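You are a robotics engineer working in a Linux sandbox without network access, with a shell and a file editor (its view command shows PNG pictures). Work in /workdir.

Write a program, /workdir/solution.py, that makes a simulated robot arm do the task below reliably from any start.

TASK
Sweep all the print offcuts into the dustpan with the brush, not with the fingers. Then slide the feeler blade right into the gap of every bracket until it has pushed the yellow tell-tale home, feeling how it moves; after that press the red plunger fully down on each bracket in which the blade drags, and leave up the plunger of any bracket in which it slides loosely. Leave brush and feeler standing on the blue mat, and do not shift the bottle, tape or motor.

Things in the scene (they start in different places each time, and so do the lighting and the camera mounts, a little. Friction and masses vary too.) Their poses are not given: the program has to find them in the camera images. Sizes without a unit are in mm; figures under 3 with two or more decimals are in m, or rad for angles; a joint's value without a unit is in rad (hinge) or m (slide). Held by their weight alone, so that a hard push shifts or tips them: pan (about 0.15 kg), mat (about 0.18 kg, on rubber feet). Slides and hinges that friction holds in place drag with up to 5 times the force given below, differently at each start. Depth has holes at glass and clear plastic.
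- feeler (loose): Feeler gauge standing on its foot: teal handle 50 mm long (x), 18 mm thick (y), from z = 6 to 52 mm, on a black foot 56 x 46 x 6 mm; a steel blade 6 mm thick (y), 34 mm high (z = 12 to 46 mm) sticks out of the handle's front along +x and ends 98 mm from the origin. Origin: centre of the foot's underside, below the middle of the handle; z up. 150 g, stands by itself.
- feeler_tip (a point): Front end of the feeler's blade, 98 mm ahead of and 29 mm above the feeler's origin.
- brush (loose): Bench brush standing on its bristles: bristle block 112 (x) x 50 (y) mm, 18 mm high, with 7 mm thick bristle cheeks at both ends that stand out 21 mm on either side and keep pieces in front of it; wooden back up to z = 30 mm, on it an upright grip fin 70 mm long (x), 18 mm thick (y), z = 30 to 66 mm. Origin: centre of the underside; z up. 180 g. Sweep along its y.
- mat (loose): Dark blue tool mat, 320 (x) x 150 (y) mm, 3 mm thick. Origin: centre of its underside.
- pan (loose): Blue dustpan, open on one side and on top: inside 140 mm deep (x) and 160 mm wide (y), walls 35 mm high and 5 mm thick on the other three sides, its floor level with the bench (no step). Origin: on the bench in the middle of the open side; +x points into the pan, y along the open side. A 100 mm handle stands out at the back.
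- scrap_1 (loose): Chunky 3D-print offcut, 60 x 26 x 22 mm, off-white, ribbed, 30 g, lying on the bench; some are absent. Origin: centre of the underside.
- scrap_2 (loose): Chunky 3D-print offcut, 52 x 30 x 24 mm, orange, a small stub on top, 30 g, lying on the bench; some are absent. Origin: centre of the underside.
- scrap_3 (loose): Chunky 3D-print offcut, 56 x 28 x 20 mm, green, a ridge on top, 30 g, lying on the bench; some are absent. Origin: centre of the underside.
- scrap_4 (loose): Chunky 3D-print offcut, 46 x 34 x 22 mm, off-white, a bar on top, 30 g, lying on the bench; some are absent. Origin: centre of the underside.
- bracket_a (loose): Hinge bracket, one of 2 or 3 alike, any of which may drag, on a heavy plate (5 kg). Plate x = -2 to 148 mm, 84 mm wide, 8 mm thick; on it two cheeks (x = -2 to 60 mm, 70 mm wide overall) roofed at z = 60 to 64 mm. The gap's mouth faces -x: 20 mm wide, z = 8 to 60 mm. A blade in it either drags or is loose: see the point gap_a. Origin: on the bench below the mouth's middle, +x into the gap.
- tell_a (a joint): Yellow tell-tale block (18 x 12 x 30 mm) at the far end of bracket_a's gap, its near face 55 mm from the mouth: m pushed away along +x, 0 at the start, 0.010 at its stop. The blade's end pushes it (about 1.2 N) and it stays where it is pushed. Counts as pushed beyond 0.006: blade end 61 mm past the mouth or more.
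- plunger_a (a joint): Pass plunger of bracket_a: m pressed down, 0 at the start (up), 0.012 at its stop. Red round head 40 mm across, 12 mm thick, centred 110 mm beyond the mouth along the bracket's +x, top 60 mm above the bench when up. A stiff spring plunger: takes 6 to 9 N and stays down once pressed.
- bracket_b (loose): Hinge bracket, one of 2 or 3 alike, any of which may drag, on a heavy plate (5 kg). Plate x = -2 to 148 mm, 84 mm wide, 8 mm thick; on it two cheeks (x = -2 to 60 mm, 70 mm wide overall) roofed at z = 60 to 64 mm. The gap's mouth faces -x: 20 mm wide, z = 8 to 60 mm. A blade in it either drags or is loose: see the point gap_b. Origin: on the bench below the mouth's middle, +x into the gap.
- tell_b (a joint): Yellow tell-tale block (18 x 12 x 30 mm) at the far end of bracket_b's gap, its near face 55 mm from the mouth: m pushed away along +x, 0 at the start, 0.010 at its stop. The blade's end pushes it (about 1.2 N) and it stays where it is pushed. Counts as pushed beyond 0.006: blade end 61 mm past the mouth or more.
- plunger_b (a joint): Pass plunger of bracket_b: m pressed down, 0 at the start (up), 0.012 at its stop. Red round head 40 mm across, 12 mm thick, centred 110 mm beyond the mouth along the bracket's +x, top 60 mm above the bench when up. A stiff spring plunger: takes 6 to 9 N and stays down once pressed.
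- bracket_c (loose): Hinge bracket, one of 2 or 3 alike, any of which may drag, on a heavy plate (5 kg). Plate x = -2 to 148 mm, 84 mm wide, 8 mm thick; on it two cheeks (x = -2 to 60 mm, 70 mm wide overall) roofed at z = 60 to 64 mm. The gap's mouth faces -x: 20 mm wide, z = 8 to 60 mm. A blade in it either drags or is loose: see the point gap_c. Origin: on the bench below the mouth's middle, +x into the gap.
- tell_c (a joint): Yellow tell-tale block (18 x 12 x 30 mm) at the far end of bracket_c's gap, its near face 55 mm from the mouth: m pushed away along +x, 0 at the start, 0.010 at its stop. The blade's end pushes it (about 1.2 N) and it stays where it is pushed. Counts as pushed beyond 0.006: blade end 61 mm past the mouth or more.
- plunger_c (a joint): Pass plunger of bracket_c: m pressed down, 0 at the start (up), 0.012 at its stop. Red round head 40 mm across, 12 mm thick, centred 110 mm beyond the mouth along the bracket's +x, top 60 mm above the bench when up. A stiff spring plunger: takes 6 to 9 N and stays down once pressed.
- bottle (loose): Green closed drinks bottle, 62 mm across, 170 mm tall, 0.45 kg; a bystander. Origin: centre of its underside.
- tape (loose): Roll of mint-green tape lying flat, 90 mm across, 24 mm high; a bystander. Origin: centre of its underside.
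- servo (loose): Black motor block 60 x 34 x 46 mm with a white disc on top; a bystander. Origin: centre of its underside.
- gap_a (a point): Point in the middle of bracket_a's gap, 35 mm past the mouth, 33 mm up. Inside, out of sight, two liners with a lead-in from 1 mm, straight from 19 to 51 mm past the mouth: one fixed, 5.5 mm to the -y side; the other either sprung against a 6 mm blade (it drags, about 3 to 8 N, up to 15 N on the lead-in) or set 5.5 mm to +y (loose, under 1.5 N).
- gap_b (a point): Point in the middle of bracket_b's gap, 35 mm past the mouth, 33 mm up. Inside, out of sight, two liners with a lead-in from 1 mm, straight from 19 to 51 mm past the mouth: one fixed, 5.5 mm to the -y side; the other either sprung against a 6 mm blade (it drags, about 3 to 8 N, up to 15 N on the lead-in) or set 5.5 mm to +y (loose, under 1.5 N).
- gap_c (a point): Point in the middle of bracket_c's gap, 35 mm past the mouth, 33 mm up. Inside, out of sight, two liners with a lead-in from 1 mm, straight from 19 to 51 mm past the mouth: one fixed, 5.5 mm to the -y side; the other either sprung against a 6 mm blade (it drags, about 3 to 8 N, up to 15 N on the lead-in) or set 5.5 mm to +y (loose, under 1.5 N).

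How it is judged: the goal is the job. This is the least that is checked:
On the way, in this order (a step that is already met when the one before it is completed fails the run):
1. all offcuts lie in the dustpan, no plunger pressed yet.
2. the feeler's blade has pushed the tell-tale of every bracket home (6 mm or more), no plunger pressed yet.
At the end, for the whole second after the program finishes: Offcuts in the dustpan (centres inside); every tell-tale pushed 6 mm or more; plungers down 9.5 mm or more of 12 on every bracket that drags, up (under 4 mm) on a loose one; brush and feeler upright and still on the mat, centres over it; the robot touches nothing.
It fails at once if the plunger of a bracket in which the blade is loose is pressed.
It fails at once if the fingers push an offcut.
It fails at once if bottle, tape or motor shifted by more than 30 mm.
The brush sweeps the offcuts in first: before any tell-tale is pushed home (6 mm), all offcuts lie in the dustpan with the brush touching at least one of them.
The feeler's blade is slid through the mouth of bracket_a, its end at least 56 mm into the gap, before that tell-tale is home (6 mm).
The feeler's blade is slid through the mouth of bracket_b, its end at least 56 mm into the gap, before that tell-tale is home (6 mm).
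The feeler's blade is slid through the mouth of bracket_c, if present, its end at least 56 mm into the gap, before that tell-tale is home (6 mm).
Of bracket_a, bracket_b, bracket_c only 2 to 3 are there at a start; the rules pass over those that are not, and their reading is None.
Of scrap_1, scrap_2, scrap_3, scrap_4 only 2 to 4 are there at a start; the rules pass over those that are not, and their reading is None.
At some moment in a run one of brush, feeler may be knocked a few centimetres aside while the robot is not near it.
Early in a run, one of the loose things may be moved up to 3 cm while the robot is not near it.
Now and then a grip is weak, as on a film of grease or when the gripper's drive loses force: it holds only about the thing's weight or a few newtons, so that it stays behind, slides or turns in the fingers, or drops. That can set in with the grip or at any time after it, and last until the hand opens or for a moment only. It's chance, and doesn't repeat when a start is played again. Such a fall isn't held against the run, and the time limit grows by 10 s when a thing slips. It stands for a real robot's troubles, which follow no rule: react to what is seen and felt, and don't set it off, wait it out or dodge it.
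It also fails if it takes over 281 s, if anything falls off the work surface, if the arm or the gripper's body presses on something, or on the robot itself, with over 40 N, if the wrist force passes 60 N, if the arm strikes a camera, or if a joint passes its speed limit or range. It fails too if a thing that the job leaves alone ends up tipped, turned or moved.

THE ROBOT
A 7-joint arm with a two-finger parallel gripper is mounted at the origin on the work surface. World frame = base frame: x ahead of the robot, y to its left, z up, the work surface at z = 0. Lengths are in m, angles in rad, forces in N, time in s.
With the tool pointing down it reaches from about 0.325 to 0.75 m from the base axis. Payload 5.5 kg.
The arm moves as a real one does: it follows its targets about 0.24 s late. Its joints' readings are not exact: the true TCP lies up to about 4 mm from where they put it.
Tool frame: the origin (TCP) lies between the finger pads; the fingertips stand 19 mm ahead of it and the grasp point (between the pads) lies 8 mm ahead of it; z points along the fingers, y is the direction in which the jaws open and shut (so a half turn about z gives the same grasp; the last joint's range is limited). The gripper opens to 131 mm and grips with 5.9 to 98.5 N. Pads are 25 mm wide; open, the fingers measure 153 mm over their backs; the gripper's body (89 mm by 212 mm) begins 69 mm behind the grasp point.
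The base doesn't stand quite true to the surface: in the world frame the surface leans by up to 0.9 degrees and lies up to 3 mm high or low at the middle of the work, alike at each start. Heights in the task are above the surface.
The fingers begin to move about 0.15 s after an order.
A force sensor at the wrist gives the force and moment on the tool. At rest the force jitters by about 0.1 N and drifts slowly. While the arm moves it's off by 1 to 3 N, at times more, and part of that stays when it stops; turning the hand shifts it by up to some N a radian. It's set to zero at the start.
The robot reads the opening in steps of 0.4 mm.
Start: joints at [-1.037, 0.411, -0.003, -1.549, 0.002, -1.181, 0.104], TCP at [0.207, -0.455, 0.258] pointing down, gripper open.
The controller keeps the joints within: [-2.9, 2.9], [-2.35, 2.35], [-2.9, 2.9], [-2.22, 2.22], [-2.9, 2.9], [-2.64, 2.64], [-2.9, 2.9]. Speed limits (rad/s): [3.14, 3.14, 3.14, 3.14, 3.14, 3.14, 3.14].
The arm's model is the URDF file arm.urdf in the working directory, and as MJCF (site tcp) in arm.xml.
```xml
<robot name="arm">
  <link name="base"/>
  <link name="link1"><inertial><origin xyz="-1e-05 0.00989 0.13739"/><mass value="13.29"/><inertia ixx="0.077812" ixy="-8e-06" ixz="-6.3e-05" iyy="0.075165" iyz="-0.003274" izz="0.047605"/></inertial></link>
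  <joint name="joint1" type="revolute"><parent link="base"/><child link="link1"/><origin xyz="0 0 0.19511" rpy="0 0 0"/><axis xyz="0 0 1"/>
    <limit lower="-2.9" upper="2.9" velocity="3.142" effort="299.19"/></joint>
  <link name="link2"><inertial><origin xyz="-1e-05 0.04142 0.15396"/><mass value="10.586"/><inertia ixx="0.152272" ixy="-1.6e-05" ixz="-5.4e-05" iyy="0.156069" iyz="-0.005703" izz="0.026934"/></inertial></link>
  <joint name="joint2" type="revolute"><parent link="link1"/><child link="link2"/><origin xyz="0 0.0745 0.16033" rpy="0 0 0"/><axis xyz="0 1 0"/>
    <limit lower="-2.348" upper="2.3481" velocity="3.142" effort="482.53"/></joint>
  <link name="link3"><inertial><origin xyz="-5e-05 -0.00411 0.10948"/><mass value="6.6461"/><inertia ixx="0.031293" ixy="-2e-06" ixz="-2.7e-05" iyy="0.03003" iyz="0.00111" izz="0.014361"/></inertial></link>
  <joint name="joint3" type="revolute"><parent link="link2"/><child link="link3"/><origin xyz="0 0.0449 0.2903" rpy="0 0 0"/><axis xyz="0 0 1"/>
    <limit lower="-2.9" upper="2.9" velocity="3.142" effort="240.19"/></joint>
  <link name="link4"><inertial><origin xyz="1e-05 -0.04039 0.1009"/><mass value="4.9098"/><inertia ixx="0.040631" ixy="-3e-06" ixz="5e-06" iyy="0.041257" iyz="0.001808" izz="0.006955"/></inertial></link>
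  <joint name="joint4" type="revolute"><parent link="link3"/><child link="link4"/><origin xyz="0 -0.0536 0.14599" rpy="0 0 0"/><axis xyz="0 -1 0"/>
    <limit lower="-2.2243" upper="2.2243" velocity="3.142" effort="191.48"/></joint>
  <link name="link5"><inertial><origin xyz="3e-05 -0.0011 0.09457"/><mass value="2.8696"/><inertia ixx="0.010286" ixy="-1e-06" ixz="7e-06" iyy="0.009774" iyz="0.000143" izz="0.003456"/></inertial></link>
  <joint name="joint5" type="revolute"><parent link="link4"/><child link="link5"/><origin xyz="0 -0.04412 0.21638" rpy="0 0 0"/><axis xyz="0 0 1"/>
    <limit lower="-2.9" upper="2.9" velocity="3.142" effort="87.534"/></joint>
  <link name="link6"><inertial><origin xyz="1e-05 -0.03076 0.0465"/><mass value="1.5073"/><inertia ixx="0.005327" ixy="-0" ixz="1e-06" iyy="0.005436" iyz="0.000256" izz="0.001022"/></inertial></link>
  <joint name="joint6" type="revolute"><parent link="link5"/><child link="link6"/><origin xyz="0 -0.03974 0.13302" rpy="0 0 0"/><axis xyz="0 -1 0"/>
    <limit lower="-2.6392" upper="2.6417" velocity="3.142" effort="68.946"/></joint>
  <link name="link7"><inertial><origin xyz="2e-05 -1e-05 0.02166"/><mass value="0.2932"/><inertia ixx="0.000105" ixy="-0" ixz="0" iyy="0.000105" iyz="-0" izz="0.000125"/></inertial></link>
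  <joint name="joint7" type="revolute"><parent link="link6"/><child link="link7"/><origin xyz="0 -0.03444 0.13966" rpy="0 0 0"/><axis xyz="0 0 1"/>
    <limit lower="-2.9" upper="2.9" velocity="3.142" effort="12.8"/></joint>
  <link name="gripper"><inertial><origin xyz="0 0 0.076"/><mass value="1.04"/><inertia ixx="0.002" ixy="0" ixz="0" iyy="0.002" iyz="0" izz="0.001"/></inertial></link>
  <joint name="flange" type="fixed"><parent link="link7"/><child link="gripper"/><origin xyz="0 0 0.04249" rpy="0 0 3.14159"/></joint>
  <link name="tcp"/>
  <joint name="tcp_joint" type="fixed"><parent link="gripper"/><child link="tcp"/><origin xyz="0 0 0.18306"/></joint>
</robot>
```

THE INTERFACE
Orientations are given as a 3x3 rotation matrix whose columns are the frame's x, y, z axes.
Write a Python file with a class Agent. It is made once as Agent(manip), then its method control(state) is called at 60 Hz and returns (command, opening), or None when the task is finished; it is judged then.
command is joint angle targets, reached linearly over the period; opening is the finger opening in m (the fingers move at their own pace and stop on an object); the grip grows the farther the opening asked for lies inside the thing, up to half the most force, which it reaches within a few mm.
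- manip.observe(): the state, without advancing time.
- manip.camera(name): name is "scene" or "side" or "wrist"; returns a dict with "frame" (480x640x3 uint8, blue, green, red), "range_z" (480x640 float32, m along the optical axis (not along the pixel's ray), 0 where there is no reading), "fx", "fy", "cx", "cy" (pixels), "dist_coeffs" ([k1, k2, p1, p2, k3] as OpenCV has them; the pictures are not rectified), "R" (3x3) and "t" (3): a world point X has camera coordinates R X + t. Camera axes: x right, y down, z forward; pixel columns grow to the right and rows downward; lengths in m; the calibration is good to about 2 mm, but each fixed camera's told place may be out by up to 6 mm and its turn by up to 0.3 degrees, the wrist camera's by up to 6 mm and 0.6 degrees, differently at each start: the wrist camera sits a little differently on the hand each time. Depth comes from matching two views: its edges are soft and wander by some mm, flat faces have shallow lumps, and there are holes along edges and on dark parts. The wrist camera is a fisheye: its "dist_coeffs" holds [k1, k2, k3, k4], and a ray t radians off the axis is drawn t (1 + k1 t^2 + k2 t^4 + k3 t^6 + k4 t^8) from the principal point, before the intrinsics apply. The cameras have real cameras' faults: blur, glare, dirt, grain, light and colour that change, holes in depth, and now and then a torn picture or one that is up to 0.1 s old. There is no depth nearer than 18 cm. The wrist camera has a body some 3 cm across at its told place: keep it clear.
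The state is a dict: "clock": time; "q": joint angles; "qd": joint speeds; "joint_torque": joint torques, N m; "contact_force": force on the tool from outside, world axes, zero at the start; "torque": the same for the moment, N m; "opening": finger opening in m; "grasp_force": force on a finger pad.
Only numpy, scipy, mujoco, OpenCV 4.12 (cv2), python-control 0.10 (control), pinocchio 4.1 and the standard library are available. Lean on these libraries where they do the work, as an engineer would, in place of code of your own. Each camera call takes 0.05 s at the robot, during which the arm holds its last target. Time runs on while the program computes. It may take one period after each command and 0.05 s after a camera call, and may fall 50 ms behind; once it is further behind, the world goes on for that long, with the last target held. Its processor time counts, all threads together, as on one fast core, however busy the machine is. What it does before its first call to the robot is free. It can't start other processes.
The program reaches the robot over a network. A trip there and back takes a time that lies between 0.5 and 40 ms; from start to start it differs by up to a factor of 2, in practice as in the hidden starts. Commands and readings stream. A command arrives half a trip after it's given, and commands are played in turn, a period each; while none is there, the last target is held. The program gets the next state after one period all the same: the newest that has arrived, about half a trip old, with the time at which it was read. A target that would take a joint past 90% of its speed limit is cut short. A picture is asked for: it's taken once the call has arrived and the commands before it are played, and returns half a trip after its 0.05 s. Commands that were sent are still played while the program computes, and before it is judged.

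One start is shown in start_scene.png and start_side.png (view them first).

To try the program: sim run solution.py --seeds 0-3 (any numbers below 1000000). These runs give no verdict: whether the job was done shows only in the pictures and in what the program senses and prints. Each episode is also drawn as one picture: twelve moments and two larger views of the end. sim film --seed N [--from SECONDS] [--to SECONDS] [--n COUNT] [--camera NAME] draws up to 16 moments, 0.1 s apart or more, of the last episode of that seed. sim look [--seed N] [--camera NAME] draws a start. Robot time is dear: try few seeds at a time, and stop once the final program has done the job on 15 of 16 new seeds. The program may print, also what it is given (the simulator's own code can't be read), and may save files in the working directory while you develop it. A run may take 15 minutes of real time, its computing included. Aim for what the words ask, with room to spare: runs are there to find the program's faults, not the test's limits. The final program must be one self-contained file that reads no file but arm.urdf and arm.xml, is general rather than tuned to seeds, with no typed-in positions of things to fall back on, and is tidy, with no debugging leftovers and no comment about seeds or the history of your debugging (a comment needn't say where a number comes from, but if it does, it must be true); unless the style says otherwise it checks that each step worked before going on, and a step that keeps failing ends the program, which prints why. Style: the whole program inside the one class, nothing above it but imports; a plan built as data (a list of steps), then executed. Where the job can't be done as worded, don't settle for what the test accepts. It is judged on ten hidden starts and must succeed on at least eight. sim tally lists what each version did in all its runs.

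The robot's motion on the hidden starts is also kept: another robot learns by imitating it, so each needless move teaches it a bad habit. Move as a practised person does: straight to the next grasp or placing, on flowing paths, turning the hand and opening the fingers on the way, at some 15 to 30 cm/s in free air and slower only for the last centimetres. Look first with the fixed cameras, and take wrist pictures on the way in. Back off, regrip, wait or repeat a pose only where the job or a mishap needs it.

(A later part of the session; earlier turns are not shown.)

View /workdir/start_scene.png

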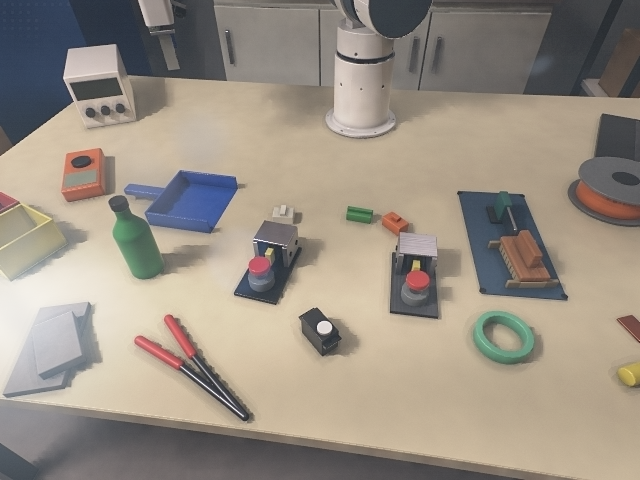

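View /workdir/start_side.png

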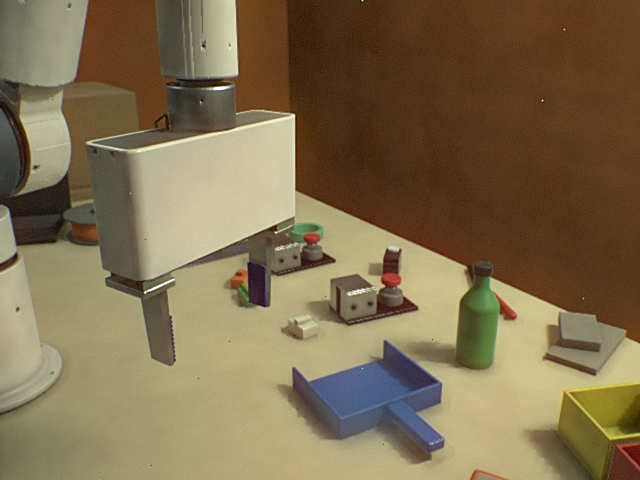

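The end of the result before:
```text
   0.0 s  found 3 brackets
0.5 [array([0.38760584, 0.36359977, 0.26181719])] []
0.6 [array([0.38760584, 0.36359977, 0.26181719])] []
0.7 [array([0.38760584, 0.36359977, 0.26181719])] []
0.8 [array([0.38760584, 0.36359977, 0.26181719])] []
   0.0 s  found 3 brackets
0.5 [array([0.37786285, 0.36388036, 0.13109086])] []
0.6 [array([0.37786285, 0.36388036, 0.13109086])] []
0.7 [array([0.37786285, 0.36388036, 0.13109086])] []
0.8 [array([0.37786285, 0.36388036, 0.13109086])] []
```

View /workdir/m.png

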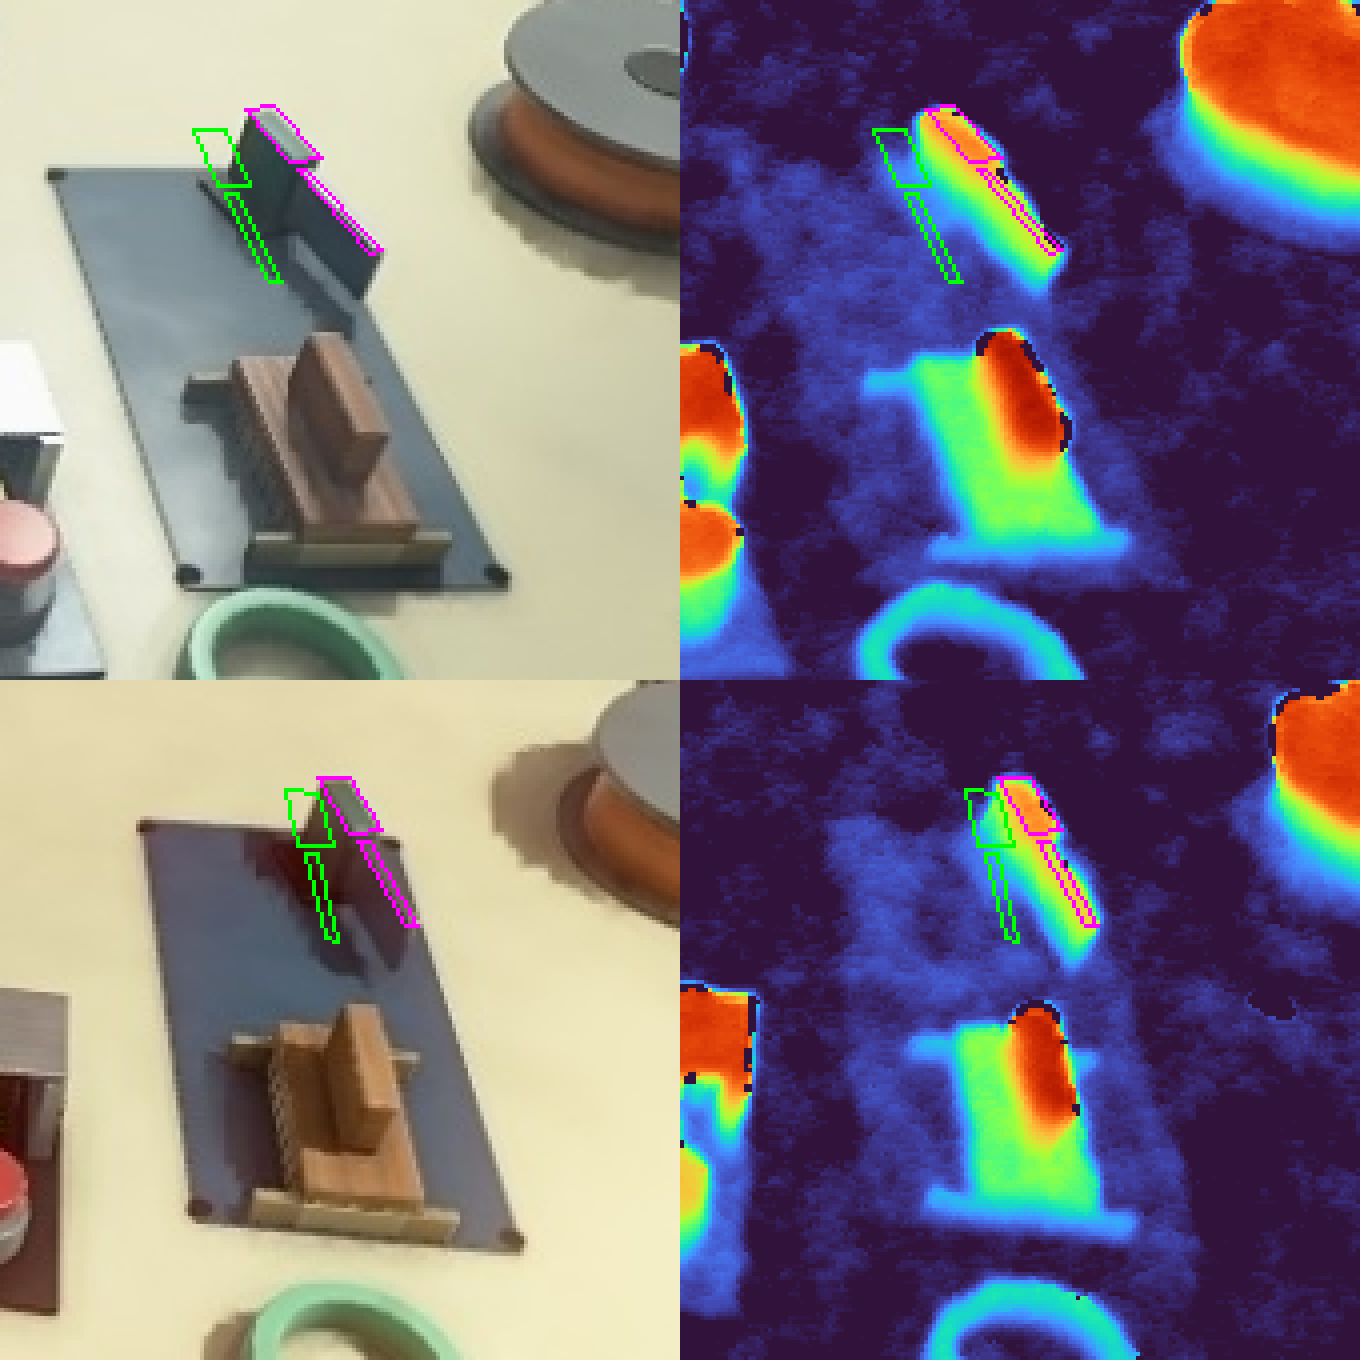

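```bash
cd /workdir; sim film --seed 2 --from 50 --to 56 --n 16 --camera side;  sim film --seed 1 --from 42.5 --to 45.5 --n 16 --camera wrist
```

```text
picture: /workdir/pics/part_2_2.png
picture: /workdir/pics/part_3_1.png
```

View /workdir/pics/part_2_2.png

View /workdir/pics/part_3_1.png

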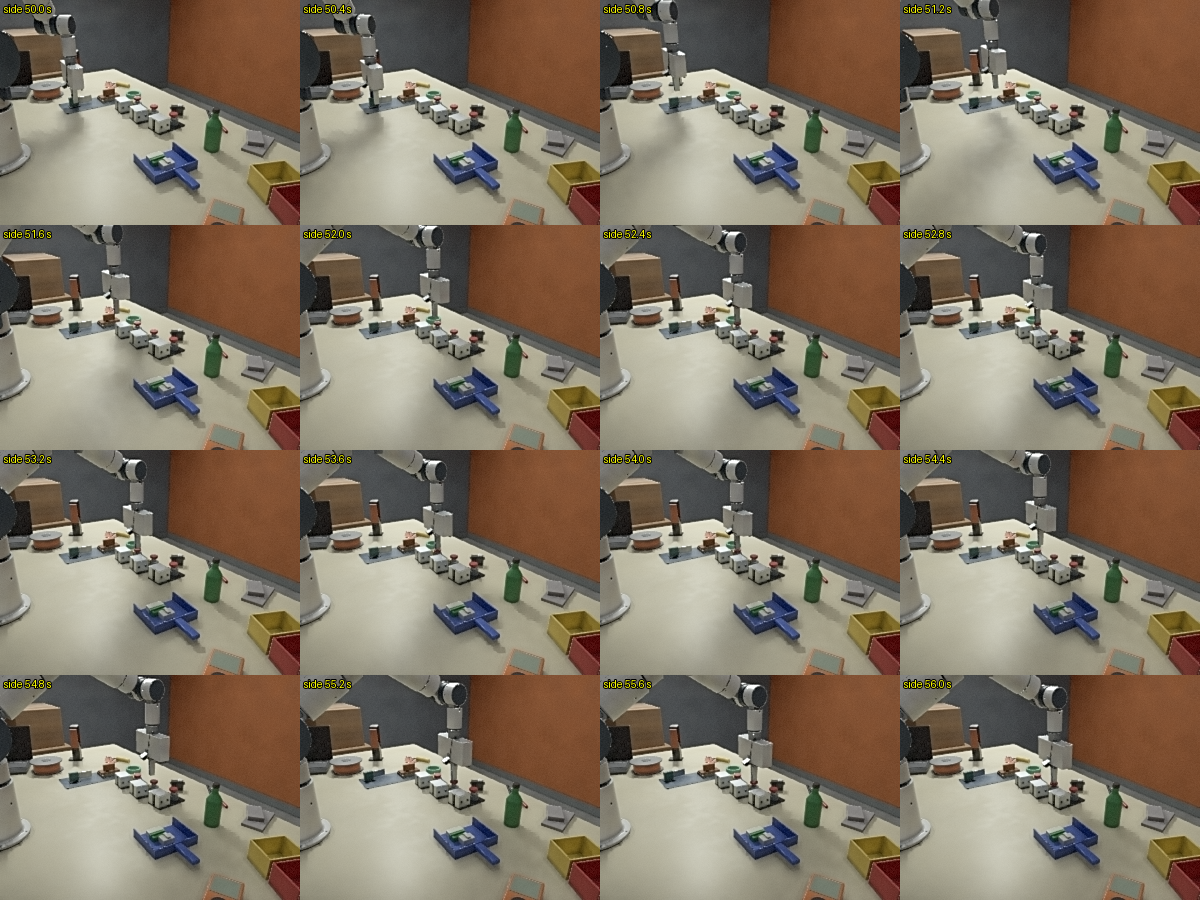

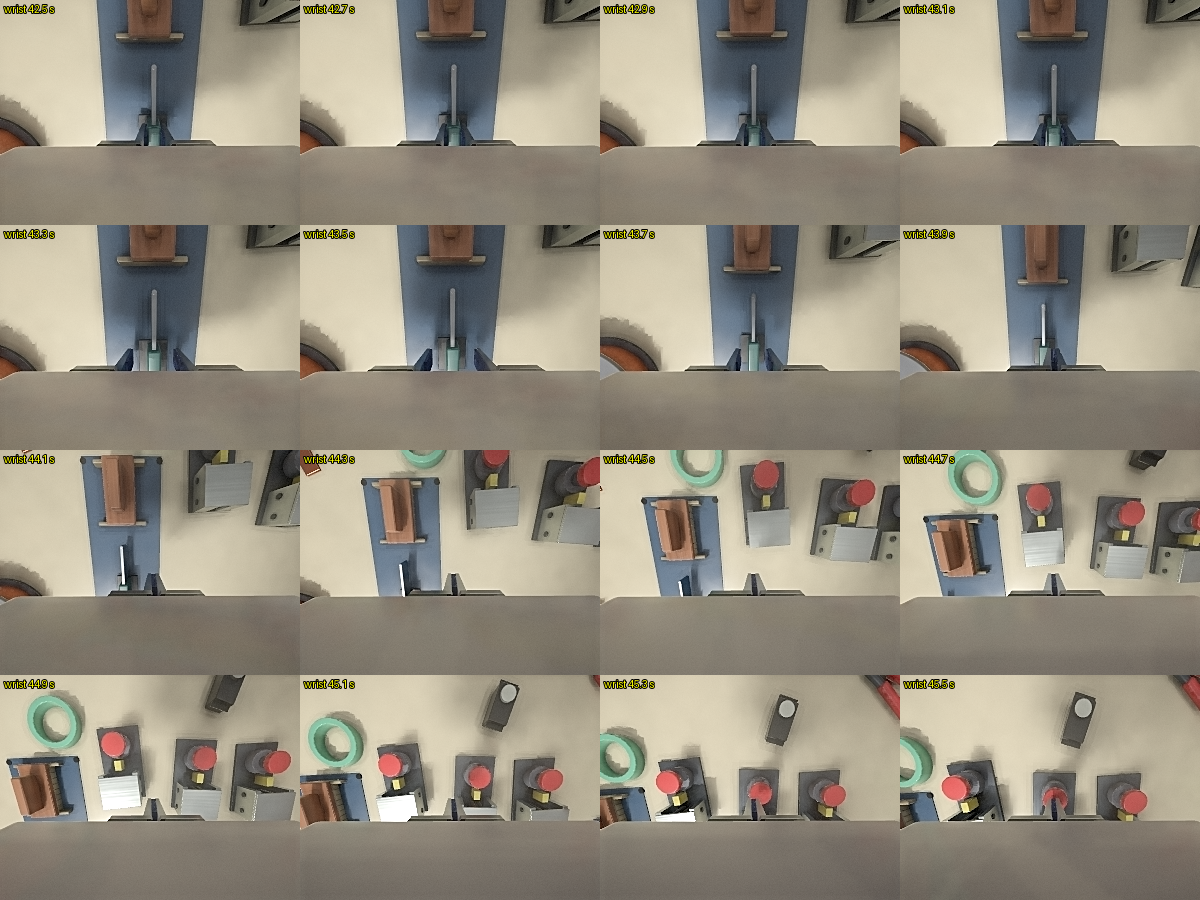

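```bash
cd /workdir; cat > ed.py <<'E'
t=open('solution.py').read()
def rep(a,b,n=1):
    global t
    assert t.count(a)>=1,a
    t=t.replace(a,b) if n==0 else t.replace(a,b,n)
def block(a,b,new):
    global t
    i=t.index(a);j=t.index(b,i);t=t[:i]+new+t[j:]
def save(): open('solution.py','w').write(t)
E
python3 - <<'E'
exec(open('ed.py').read())
rep("OPEN, SHUT = 0.062, 0.008","OPEN, AJAR, SHUT = 0.060, 0.038, 0.008")
rep("BRUSH_LIFT, BLADE_LIFT = 0.004, 0.007","BLADE_LIFT, FEELER_LIFT = 0.007, 0.013")
rep("grip=(0.0, 0.057), rest=(0.092, 0.0)","grip=(0.0, 0.058), rest=(0.090, 0.0)")
rep("rest=(-0.100, 0.0)","rest=(-0.095, 0.0)")
rep('''                ("stow", (), "brush"),
''','''                ("stow", (), "brush"),
                ("confirm_swept", (), None),
''')
rep('''        self.opening = self.OPEN
        for _ in range(2):
            guess = self.things[tool]
''','''        for _ in range(2):
            guess = self.things[tool]
            self.opening = self.OPEN if self.base_under(guess) else self.AJAR
''')
rep('''                self.opening = self.OPEN
                raise self.Mishap(f"the fingers missed''','''                self.opening = self.AJAR
                raise self.Mishap(f"the fingers missed''')
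rep('''            self.opening = self.OPEN
            yield from self.until(lambda: self.state["opening"] > 0.025)
''','''            self.opening = self.AJAR
            yield from self.until(lambda: self.state["opening"] > 0.025)
        else:
            raise self.Mishap(f"the fingers get no firm grip on the {tool}")
''')
rep('''        self.held.z += sag * (abs(sag) > 0.003)
        self.tare += self.force(4)
''','''        self.held.z += sag * (abs(sag) > 0.003)
''')
block("    def sweep(self)","    def carry_feeler",'''    def sweep(self):
        """Strokes offcuts into the pan until none is seen outside it."""
        for _ in range(self.STROKES):
            if not self.views:
                self.views = [self.look(name) for name in ("scene", "side", "wrist")]
                self.refresh(self.views[0], "pan", "mat", "feeler")
            strays, inside = self.find_offcuts(self.views)
            self.views = []
            if not strays:
                if not len(inside):
                    raise self.Mishap("no offcuts are to be seen")
                return
            stroke = self.plan_onward(strays) or self.plan_stroke(strays, inside) or self.plan_nudge(strays, inside)
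            if not stroke:
                raise self.Mishap("the brush cannot get behind an offcut")
            yield from self.run_stroke(stroke)
        raise self.Mishap("offcuts are still outside the pan")

    def run_stroke(self, stroke):
        """Lands the brush and draws it along a stroke, its bristles lightly on the bench."""
        pan = self.things["pan"]

        def brush_at(local, lift=0.001):
            yaw = (pan[2] + local[2] + np.pi) % np.pi - np.pi / 2
            return self.hand_for([*self.to_bench(pan, local[:2]), yaw], lift)

        def ride():
            rate = np.clip(0.00025 * (self.force(3)[2] - 1.5), -0.001, 0.004)
            self.trim[2] = np.clip(self.trim[2] + rate * self.PERIOD, -0.003, 0.008)

        start, *rest = stroke.path
        if stroke.run_up is not None:
            landing = brush_at(start, 0.0035)
            yield from self.glide(self.brush_route(landing), self.CARRY, 0.045)
            self.check_hold(self.look("wrist"))
            yield from self.glide([landing], self.NEAR)
            if stroke.run_up < 0.02:
                yield from self.until(lambda: self.hand[2] < landing[2] + 0.01)
        self.force_limit = 30.0
        if len(rest) == 2 and start[0] < -0.17:
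            gate, end = rest
            outlook = start + (gate - start) * (-0.105 - start[0]) / (gate[0] - start[0])
            down = start + (outlook - start) * 0.05 / (outlook[0] - start[0])
            yield from self.glide([brush_at(down), brush_at(outlook)], self.SWEEP, watch=ride)
            rest = self.aim_heap(self.look("side"), gate, end)
        yield from self.glide([brush_at(pose) for pose in rest], 0.07, watch=ride)
        yield from self.until(lambda: ride() or np.linalg.norm((self.hand - self.target)[:2]) < 0.003)
        self.absorb_trim()

    def confirm_swept(self):
        """Checks the lane once more, now that the brush hides nothing, and sweeps up what is left."""
        strays, _ = self.find_offcuts(self.views or [self.look("scene"), self.look("side")])
        self.views = []
        if strays:
            yield from self.take("brush")
            yield from self.sweep()
            yield from self.stow()
            raise self.Mishap("an offcut had been left outside the pan")
        self.say("the offcuts are in the pan")

    def brush_route(self, goal):
        """Waypoints that lift the brush over whatever is in the way, to end just above a hand pose."""
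        route = [self.target, goal]
        if self.base_under(self.target) != self.base_under(goal):
            # Between feeler and brackets, so that a dropped brush lands on the bare bench.
            blade = self.to_bench(self.things["feeler"], [0.06, 0])
            route.insert(1, np.array([blade[0], blade[1] - 0.08, 0, 0]))
        tall, way = self.obstacles("pan", "brush"), []
        for index, pose in enumerate(route):
            is_tight = 0 < index < len(route) - 1 or self.clearance("brush", pose[[0, 1, 3]], tall) < 0.03
            way.append(self.at_height(pose, self.held.z + (0.088 if is_tight else 0.055)))
        return way + [self.at_height(goal, goal[2] + 0.032)]

''')
block("    def carry_feeler","    def gauge",'''    def feeler_route(self, goal):
        """Waypoints that back the blade clear of everything and take it across, low, towards a pose."""
        start = self.tool_pose(self.target)
        low, high = sorted((start[1], goal[1]))
        others = self.obstacles("pan", "feeler")
        others = others[(others[:, 1] > low - 0.045) & (others[:, 1] < high + 0.045)]
        clear_x = others[:, 0].min(initial=1.0) - self.BLADE_END - 0.026
        lift = self.FEELER_LIFT + max(self.base_under(start), self.base_under(goal))
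        way = [self.at_height(self.target, self.held.z + lift)] if self.base_height() < 0.005 else []
        for pose in (start, np.asarray(goal)):
            back = np.clip(pose[0] - clear_x, 0, 0.12)
            way.append(self.hand_for([*self.to_bench(pose, [-back, 0]), pose[2]], lift))
        return way

''')
rep("self.carry_feeler(blade_at(-0.034), 0.016)","self.feeler_route(blade_at(-0.034))")
rep("        self.force_limit = 28.0\n\n        def feel","        self.force_limit = 36.0\n\n        def feel")
rep("return resistance > 21 or (depth > 0.0605 and resistance > max(pushing, default=20) + 3)","return resistance > 24 or (depth > 0.0615 and resistance > max(pushing, default=20) + 2.5)")
rep("self.restart(hand_at(deepest), self.trim)","self.restart(hand_at(deepest - 0.002), self.trim)")
rep("                self.force_limit = 28.0\n                back","                self.force_limit = 36.0\n                back")
block("    def stow(self)","    def press(self",'''    def stow(self):
        """Stands the tool in hand on a free part of the mat."""
        tool, spot, checked = self.held.name, None, False
        self.needs_grip = False

        def spot_is_taken():
            nonlocal checked
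            if checked or abs(self.hand[1] - spot[1]) > 0.21:
                return False
            checked = True
            self.refresh(self.look("scene"), self.TOOLS[tool].other)
            return self.clearance(tool, spot, self.obstacles(tool)) < 0.006

        if tool == "feeler":
            yield from self.leave_gap()
        for _ in range(2):
            spot = self.free_spot(tool)
            down = self.hand_for(spot, self.MAT_TOP)
            if tool == "brush":
                way = self.brush_route(down)
            else:
                way = self.feeler_route(spot) + [self.at_height(down, down[2] + self.FEELER_LIFT)]
            if not (yield from self.glide(way, self.CARRY, 0.04, spot_is_taken)):
                break
        if self.sits_true(self.look("wrist")):
            yield from self.glide([self.at_height(down, down[2] + 0.009)], 0.07)
        yield from self.set_down(down[2])

    def set_down(self, z):
        """Lowers the tool until it stands, or the hand is at height z, and lets go."""
        self.force_limit, self.needs_grip = 45.0, False

        def stands():
            return self.force(2)[2] > 5

        if not (yield from self.glide([self.at_height(self.target, z)], 0.025, watch=stands)):
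            yield from self.until(lambda: stands() or self.hand[2] < z + 0.0015)
        if stands():
            self.restart(self.hand + [0, 0, 0.001, 0])
        tool, self.opening = self.held.name, self.AJAR
        self.things[tool], self.held = self.tool_pose(self.hand), None
        yield from self.tick()
        if tool == "brush":
            self.views = [self.look("scene"), self.look("side")]
        yield from self.until(lambda: self.state["opening"] > 0.0185)

''')
block("        height = head[2] + (0.022","        self.force_limit = 52",'''        height = head[2] + (0.022 if self.opening == 0 else 0.036)

        def shut_when_clear():
            if self.hand[2] > 0.085:
                self.opening = 0.0

        way = [self.at_height(self.target, height), self.at_height(head, height), head + [0, 0, 0.016, 0]]
        yield from self.glide(way, self.FAST, 0.03, shut_when_clear)
        self.opening = 0.0
        yield from self.glide([head + [0, 0, 0.002, 0]], self.SLIDE)
''')
rep('''        yield from self.glide([self.at_height(head, head[2] + 0.008)], self.NEAR)
        yield from self.until(lambda: self.force(2)[2] < 10)
''','''        self.force_limit = max(self.force(2)[2] + 22, 35.0)
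        yield from self.glide([head + [0, 0, 0.008, 0]], 0.07)
''')
rep("self.force_limit, self.needs_grip = self.BUMP, True\n                if tool","self.needs_grip = True\n                if tool")
rep('''        if np.linalg.norm(self.force(2)) > self.force_limit:
''','''        if np.linalg.norm(self.force(2)) > self.force_limit:
''')
rep('''            tool, self.opening = self.held.name, self.OPEN
''','''            tool, self.opening = self.held.name, self.AJAR
''')
rep('''            raise self.Slip(f"the grip on the {self.held.name} went weak")''','''            if self.target[2] > self.hand[2] + 0.02:
                self.restart(self.hand)
            raise self.Slip(f"the grip on the {self.held.name} went weak")''')
rep('''    def plan_stroke(self''','''    def plan_onward(self, strays):
        """The rest of a stroke that was broken off, if the brush still stands behind all the strays."""
        pan, pose = self.things["pan"], self.tool_pose(self.target)
        here = np.r_[self.to_local(pan, pose[:2]), pose[2] - pan[2] - np.pi / 2]
        side = np.clip(here[1], -self.PAN_PLAY, self.PAN_PLAY)
        gate, end = np.array([self.GATE, side, here[2] / 4]), np.array([self.STROKE_END, side, 0.0])
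        path = [here, gate, end] if here[0] < self.GATE else [here, end]
        ahead = np.array([self.to_local(here, cells).mean(0) for cells in strays])
        if (self.base_height() < 0.01 and here[0] < end[0] - 0.03 and abs(here[1] - side) < 0.002 + 0.3 * max(gate[0] - here[0], 0)
                and (ahead[:, 0] > self.BRUSH_FACE).all() and (abs(ahead[:, 1]) < 0.05).all()
                and self.brush_fits(path, np.zeros((0, 2)))):
            return SimpleNamespace(path=path, run_up=None)
        return None

    def plan_stroke(self''')
rep(", enters=True","");rep(", enters=False","")
rep("gate = np.array([-0.065, side, 0.0])","gate = np.array([self.GATE, side, 0.0])")
rep("return min(0.008, self.PAN_DEPTH - filled - load[2]) - self.BRUSH_FACE","return min(self.STROKE_END, self.PAN_DEPTH - filled - load[2] - self.BRUSH_FACE)")
rep("blocked = 0.008 - self.BRUSH_FACE - self","blocked = self.STROKE_END - self")
rep("    PLUNGER =","    GATE, STROKE_END = -0.065, -0.017  # the brush's x in the pan's frame: squared up, and at the end\n    PLUNGER =")
# the force limit falls back once the load that a step raised it for is gone
rep('''        if self.held and self.needs_grip and''','''        if self.held and self.needs_grip and''')
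rep('''                self.needs_grip = True
                if tool''','''                self.force_limit, self.needs_grip = self.BUMP + np.linalg.norm(self.force(2)), True
                if tool''')
save()
E
cat > mocksweep.py <<'E'
from mock import *
from solution import Agent
from types import SimpleNamespace as NS
from multiprocessing import Pool
import time
A=Agent(None)
def trial(a):
    n,k=a;r=np.random.default_rng(1000*n+k)
    P,S,pan=layout(r,n)
    if r.random()<.2:
        i=r.integers(n);P[i,0]+=r.choice([-.03,.025])
    w=World(P,S,pan,mu=r.uniform(.3,.8),mub=r.uniform(.5,1))
    A.brackets=[np.array([r.uniform(.555,.585),y+r.uniform(-.012,.012),r.uniform(-.12,.12)]) for y in(.15,.01,-.135)]
    A.things={'mat':np.array([.5,.33,0]),'feeler':np.array([.42,.33,0]),'brush':np.array([.6,.33,0])}
    A.clutter=np.array([[.67+.03*np.cos(a),-.38+.03*np.sin(a),z] for a in np.arange(0,6.3,.3) for z in(.03,.12)])
    A.held=NS(name='brush',x=0,z=.058);w.put([.6,.33,0]);ims=[];tm=0
    def sync():
        b=w.brush();A.hand=A.target=np.array([b[0],b[1],.059,b[2]])
    def offcuts(views):
        corner,size=A.lane();im=np.zeros(size[::-1],np.uint8)
        for i in range(n):
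            c=w.corners(i);c=c.mean(0)+(c-c.mean(0))*r.uniform(.95,1.15)+r.normal(size=2)*.002
            cv2.fillConvexPoly(im,np.round((c-corner)/A.CELL*16).astype(np.int32),1,shift=4)
        local=A.to_local(A.things['pan'],corner+np.dstack(np.indices(size[::-1])[::-1])*A.CELL)
        return A.split_offcuts(im,local)
    A.find_offcuts=offcuts;why='strokes'
    for count in range(8):
        A.things['pan']=w.pan()+r.normal(size=3)*[.0015,.0015,.01];pn=A.things['pan'];sync()
        st,ins=offcuts(0)
        if not st:why='done';break
        t=time.process_time();s=A.plan_onward(st) or A.plan_stroke(st,ins) or A.plan_nudge(st,ins);tm=max(tm,time.process_time()-t)
        if not s:
            if why=='retry':why='noplan';break
            why='retry';continue
        why='strokes'
        W=lambda p:np.r_[A.to_bench(pn,p[:2]),(pn[2]+p[2]+np.pi)%np.pi-np.pi/2]
        start,*rest=s.path;w.put(W(start));ims.append(w.draw())
        if len(rest)==2 and start[0]<-.17:
            g,e=rest;line=lambda u:start+(g-start)*(u-start[0])/(g[0]-start[0])
            w.go(W(line(-.16)));sync();rest=A.aim_heap(None,g,e);w.go(W(line(-.105)))
        for p in rest:w.go(W(p),.07)
        ims.append(w.draw())
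    L=w.local(w.scraps()[:,:2]);ok=(L[:,0]>.003).all()&(abs(L[:,1])<.08).all();d=w.pan()-w.pan0;mv=np.hypot(*d[:2])
    return (ok and why=='done',ok,len(ims)/2,len(ims)>2,len(ims)>6,mv>.005,mv>.015,mv>.03,tm),why,ims
if __name__=='__main__':
  with Pool(4) as p:
    bad=[]
    for n in (4,3,2):
        R=p.map(trial,[(n,k) for k in range(400 if n>2 else 100)])
        print(n,'done ok strokes >1 >3 mv5 mv15 mv30 t',np.mean([r[0] for r in R],0).round(3),'tmax',round(max(r[0][-1] for r in R),2),[(k,r[1],int(r[0][1])) for k,r in enumerate(R) if not r[0][0]])
        bad+=[r[2] for r in R if not r[0][0] or len(r[2])>8]
    z=np.full((220,400,3),200,np.uint8)
    if bad:cv2.imwrite('m.png',np.vstack([np.hstack([i[:,:260] for i in (b[1:8]+[z]*7)[:7]]) for b in bad[:9]]))
E
python3 - <<'E'
exec(open('ed.py').read())
rep('''        in_pan = (local[..., 0] > -0.004)''','''        return self.split_offcuts(covered, local)

    def split_offcuts(self, covered, local):
        in_pan = (local[..., 0] > -0.004)''')
save()
E
time OMP_NUM_THREADS=1 python3 mocksweep.py
```

View /workdir/m.png

```text
4 done ok strokes >1 >3 mv5 mv15 mv30 t [0.95  0.958 1.478 0.26  0.025 0.142 0.065 0.042 0.107] tmax 1.18 [(15, 'noplan', 0), (82, 'noplan', 0), (105, 'noplan', 0), (128, 'noplan', 0), (129, 'noplan', 1), (146, 'strokes', 0), (208, 'noplan', 1), (234, 'noplan', 0), (239, 'noplan', 1), (252, 'noplan', 0), (253, 'noplan', 0), (254, 'noplan', 0), (258, 'noplan', 0), (276, 'noplan', 0), (277, 'noplan', 0), (283, 'noplan', 0), (321, 'noplan', 0), (361, 'noplan', 0), (377, 'strokes', 0), (381, 'noplan', 0)]
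3 done ok strokes >1 >3 mv5 mv15 mv30 t [0.992 0.992 1.115 0.08  0.    0.052 0.022 0.008 0.06 ] tmax 0.62 [(174, 'noplan', 0), (183, 'noplan', 0), (205, 'noplan', 0)]
2 done ok strokes >1 >3 mv5 mv15 mv30 t [1.    1.    1.01  0.01  0.    0.    0.    0.    0.037] tmax 0.18 []

real	1m29.532s
user	4m45.585s
sys	0m3.674s
```

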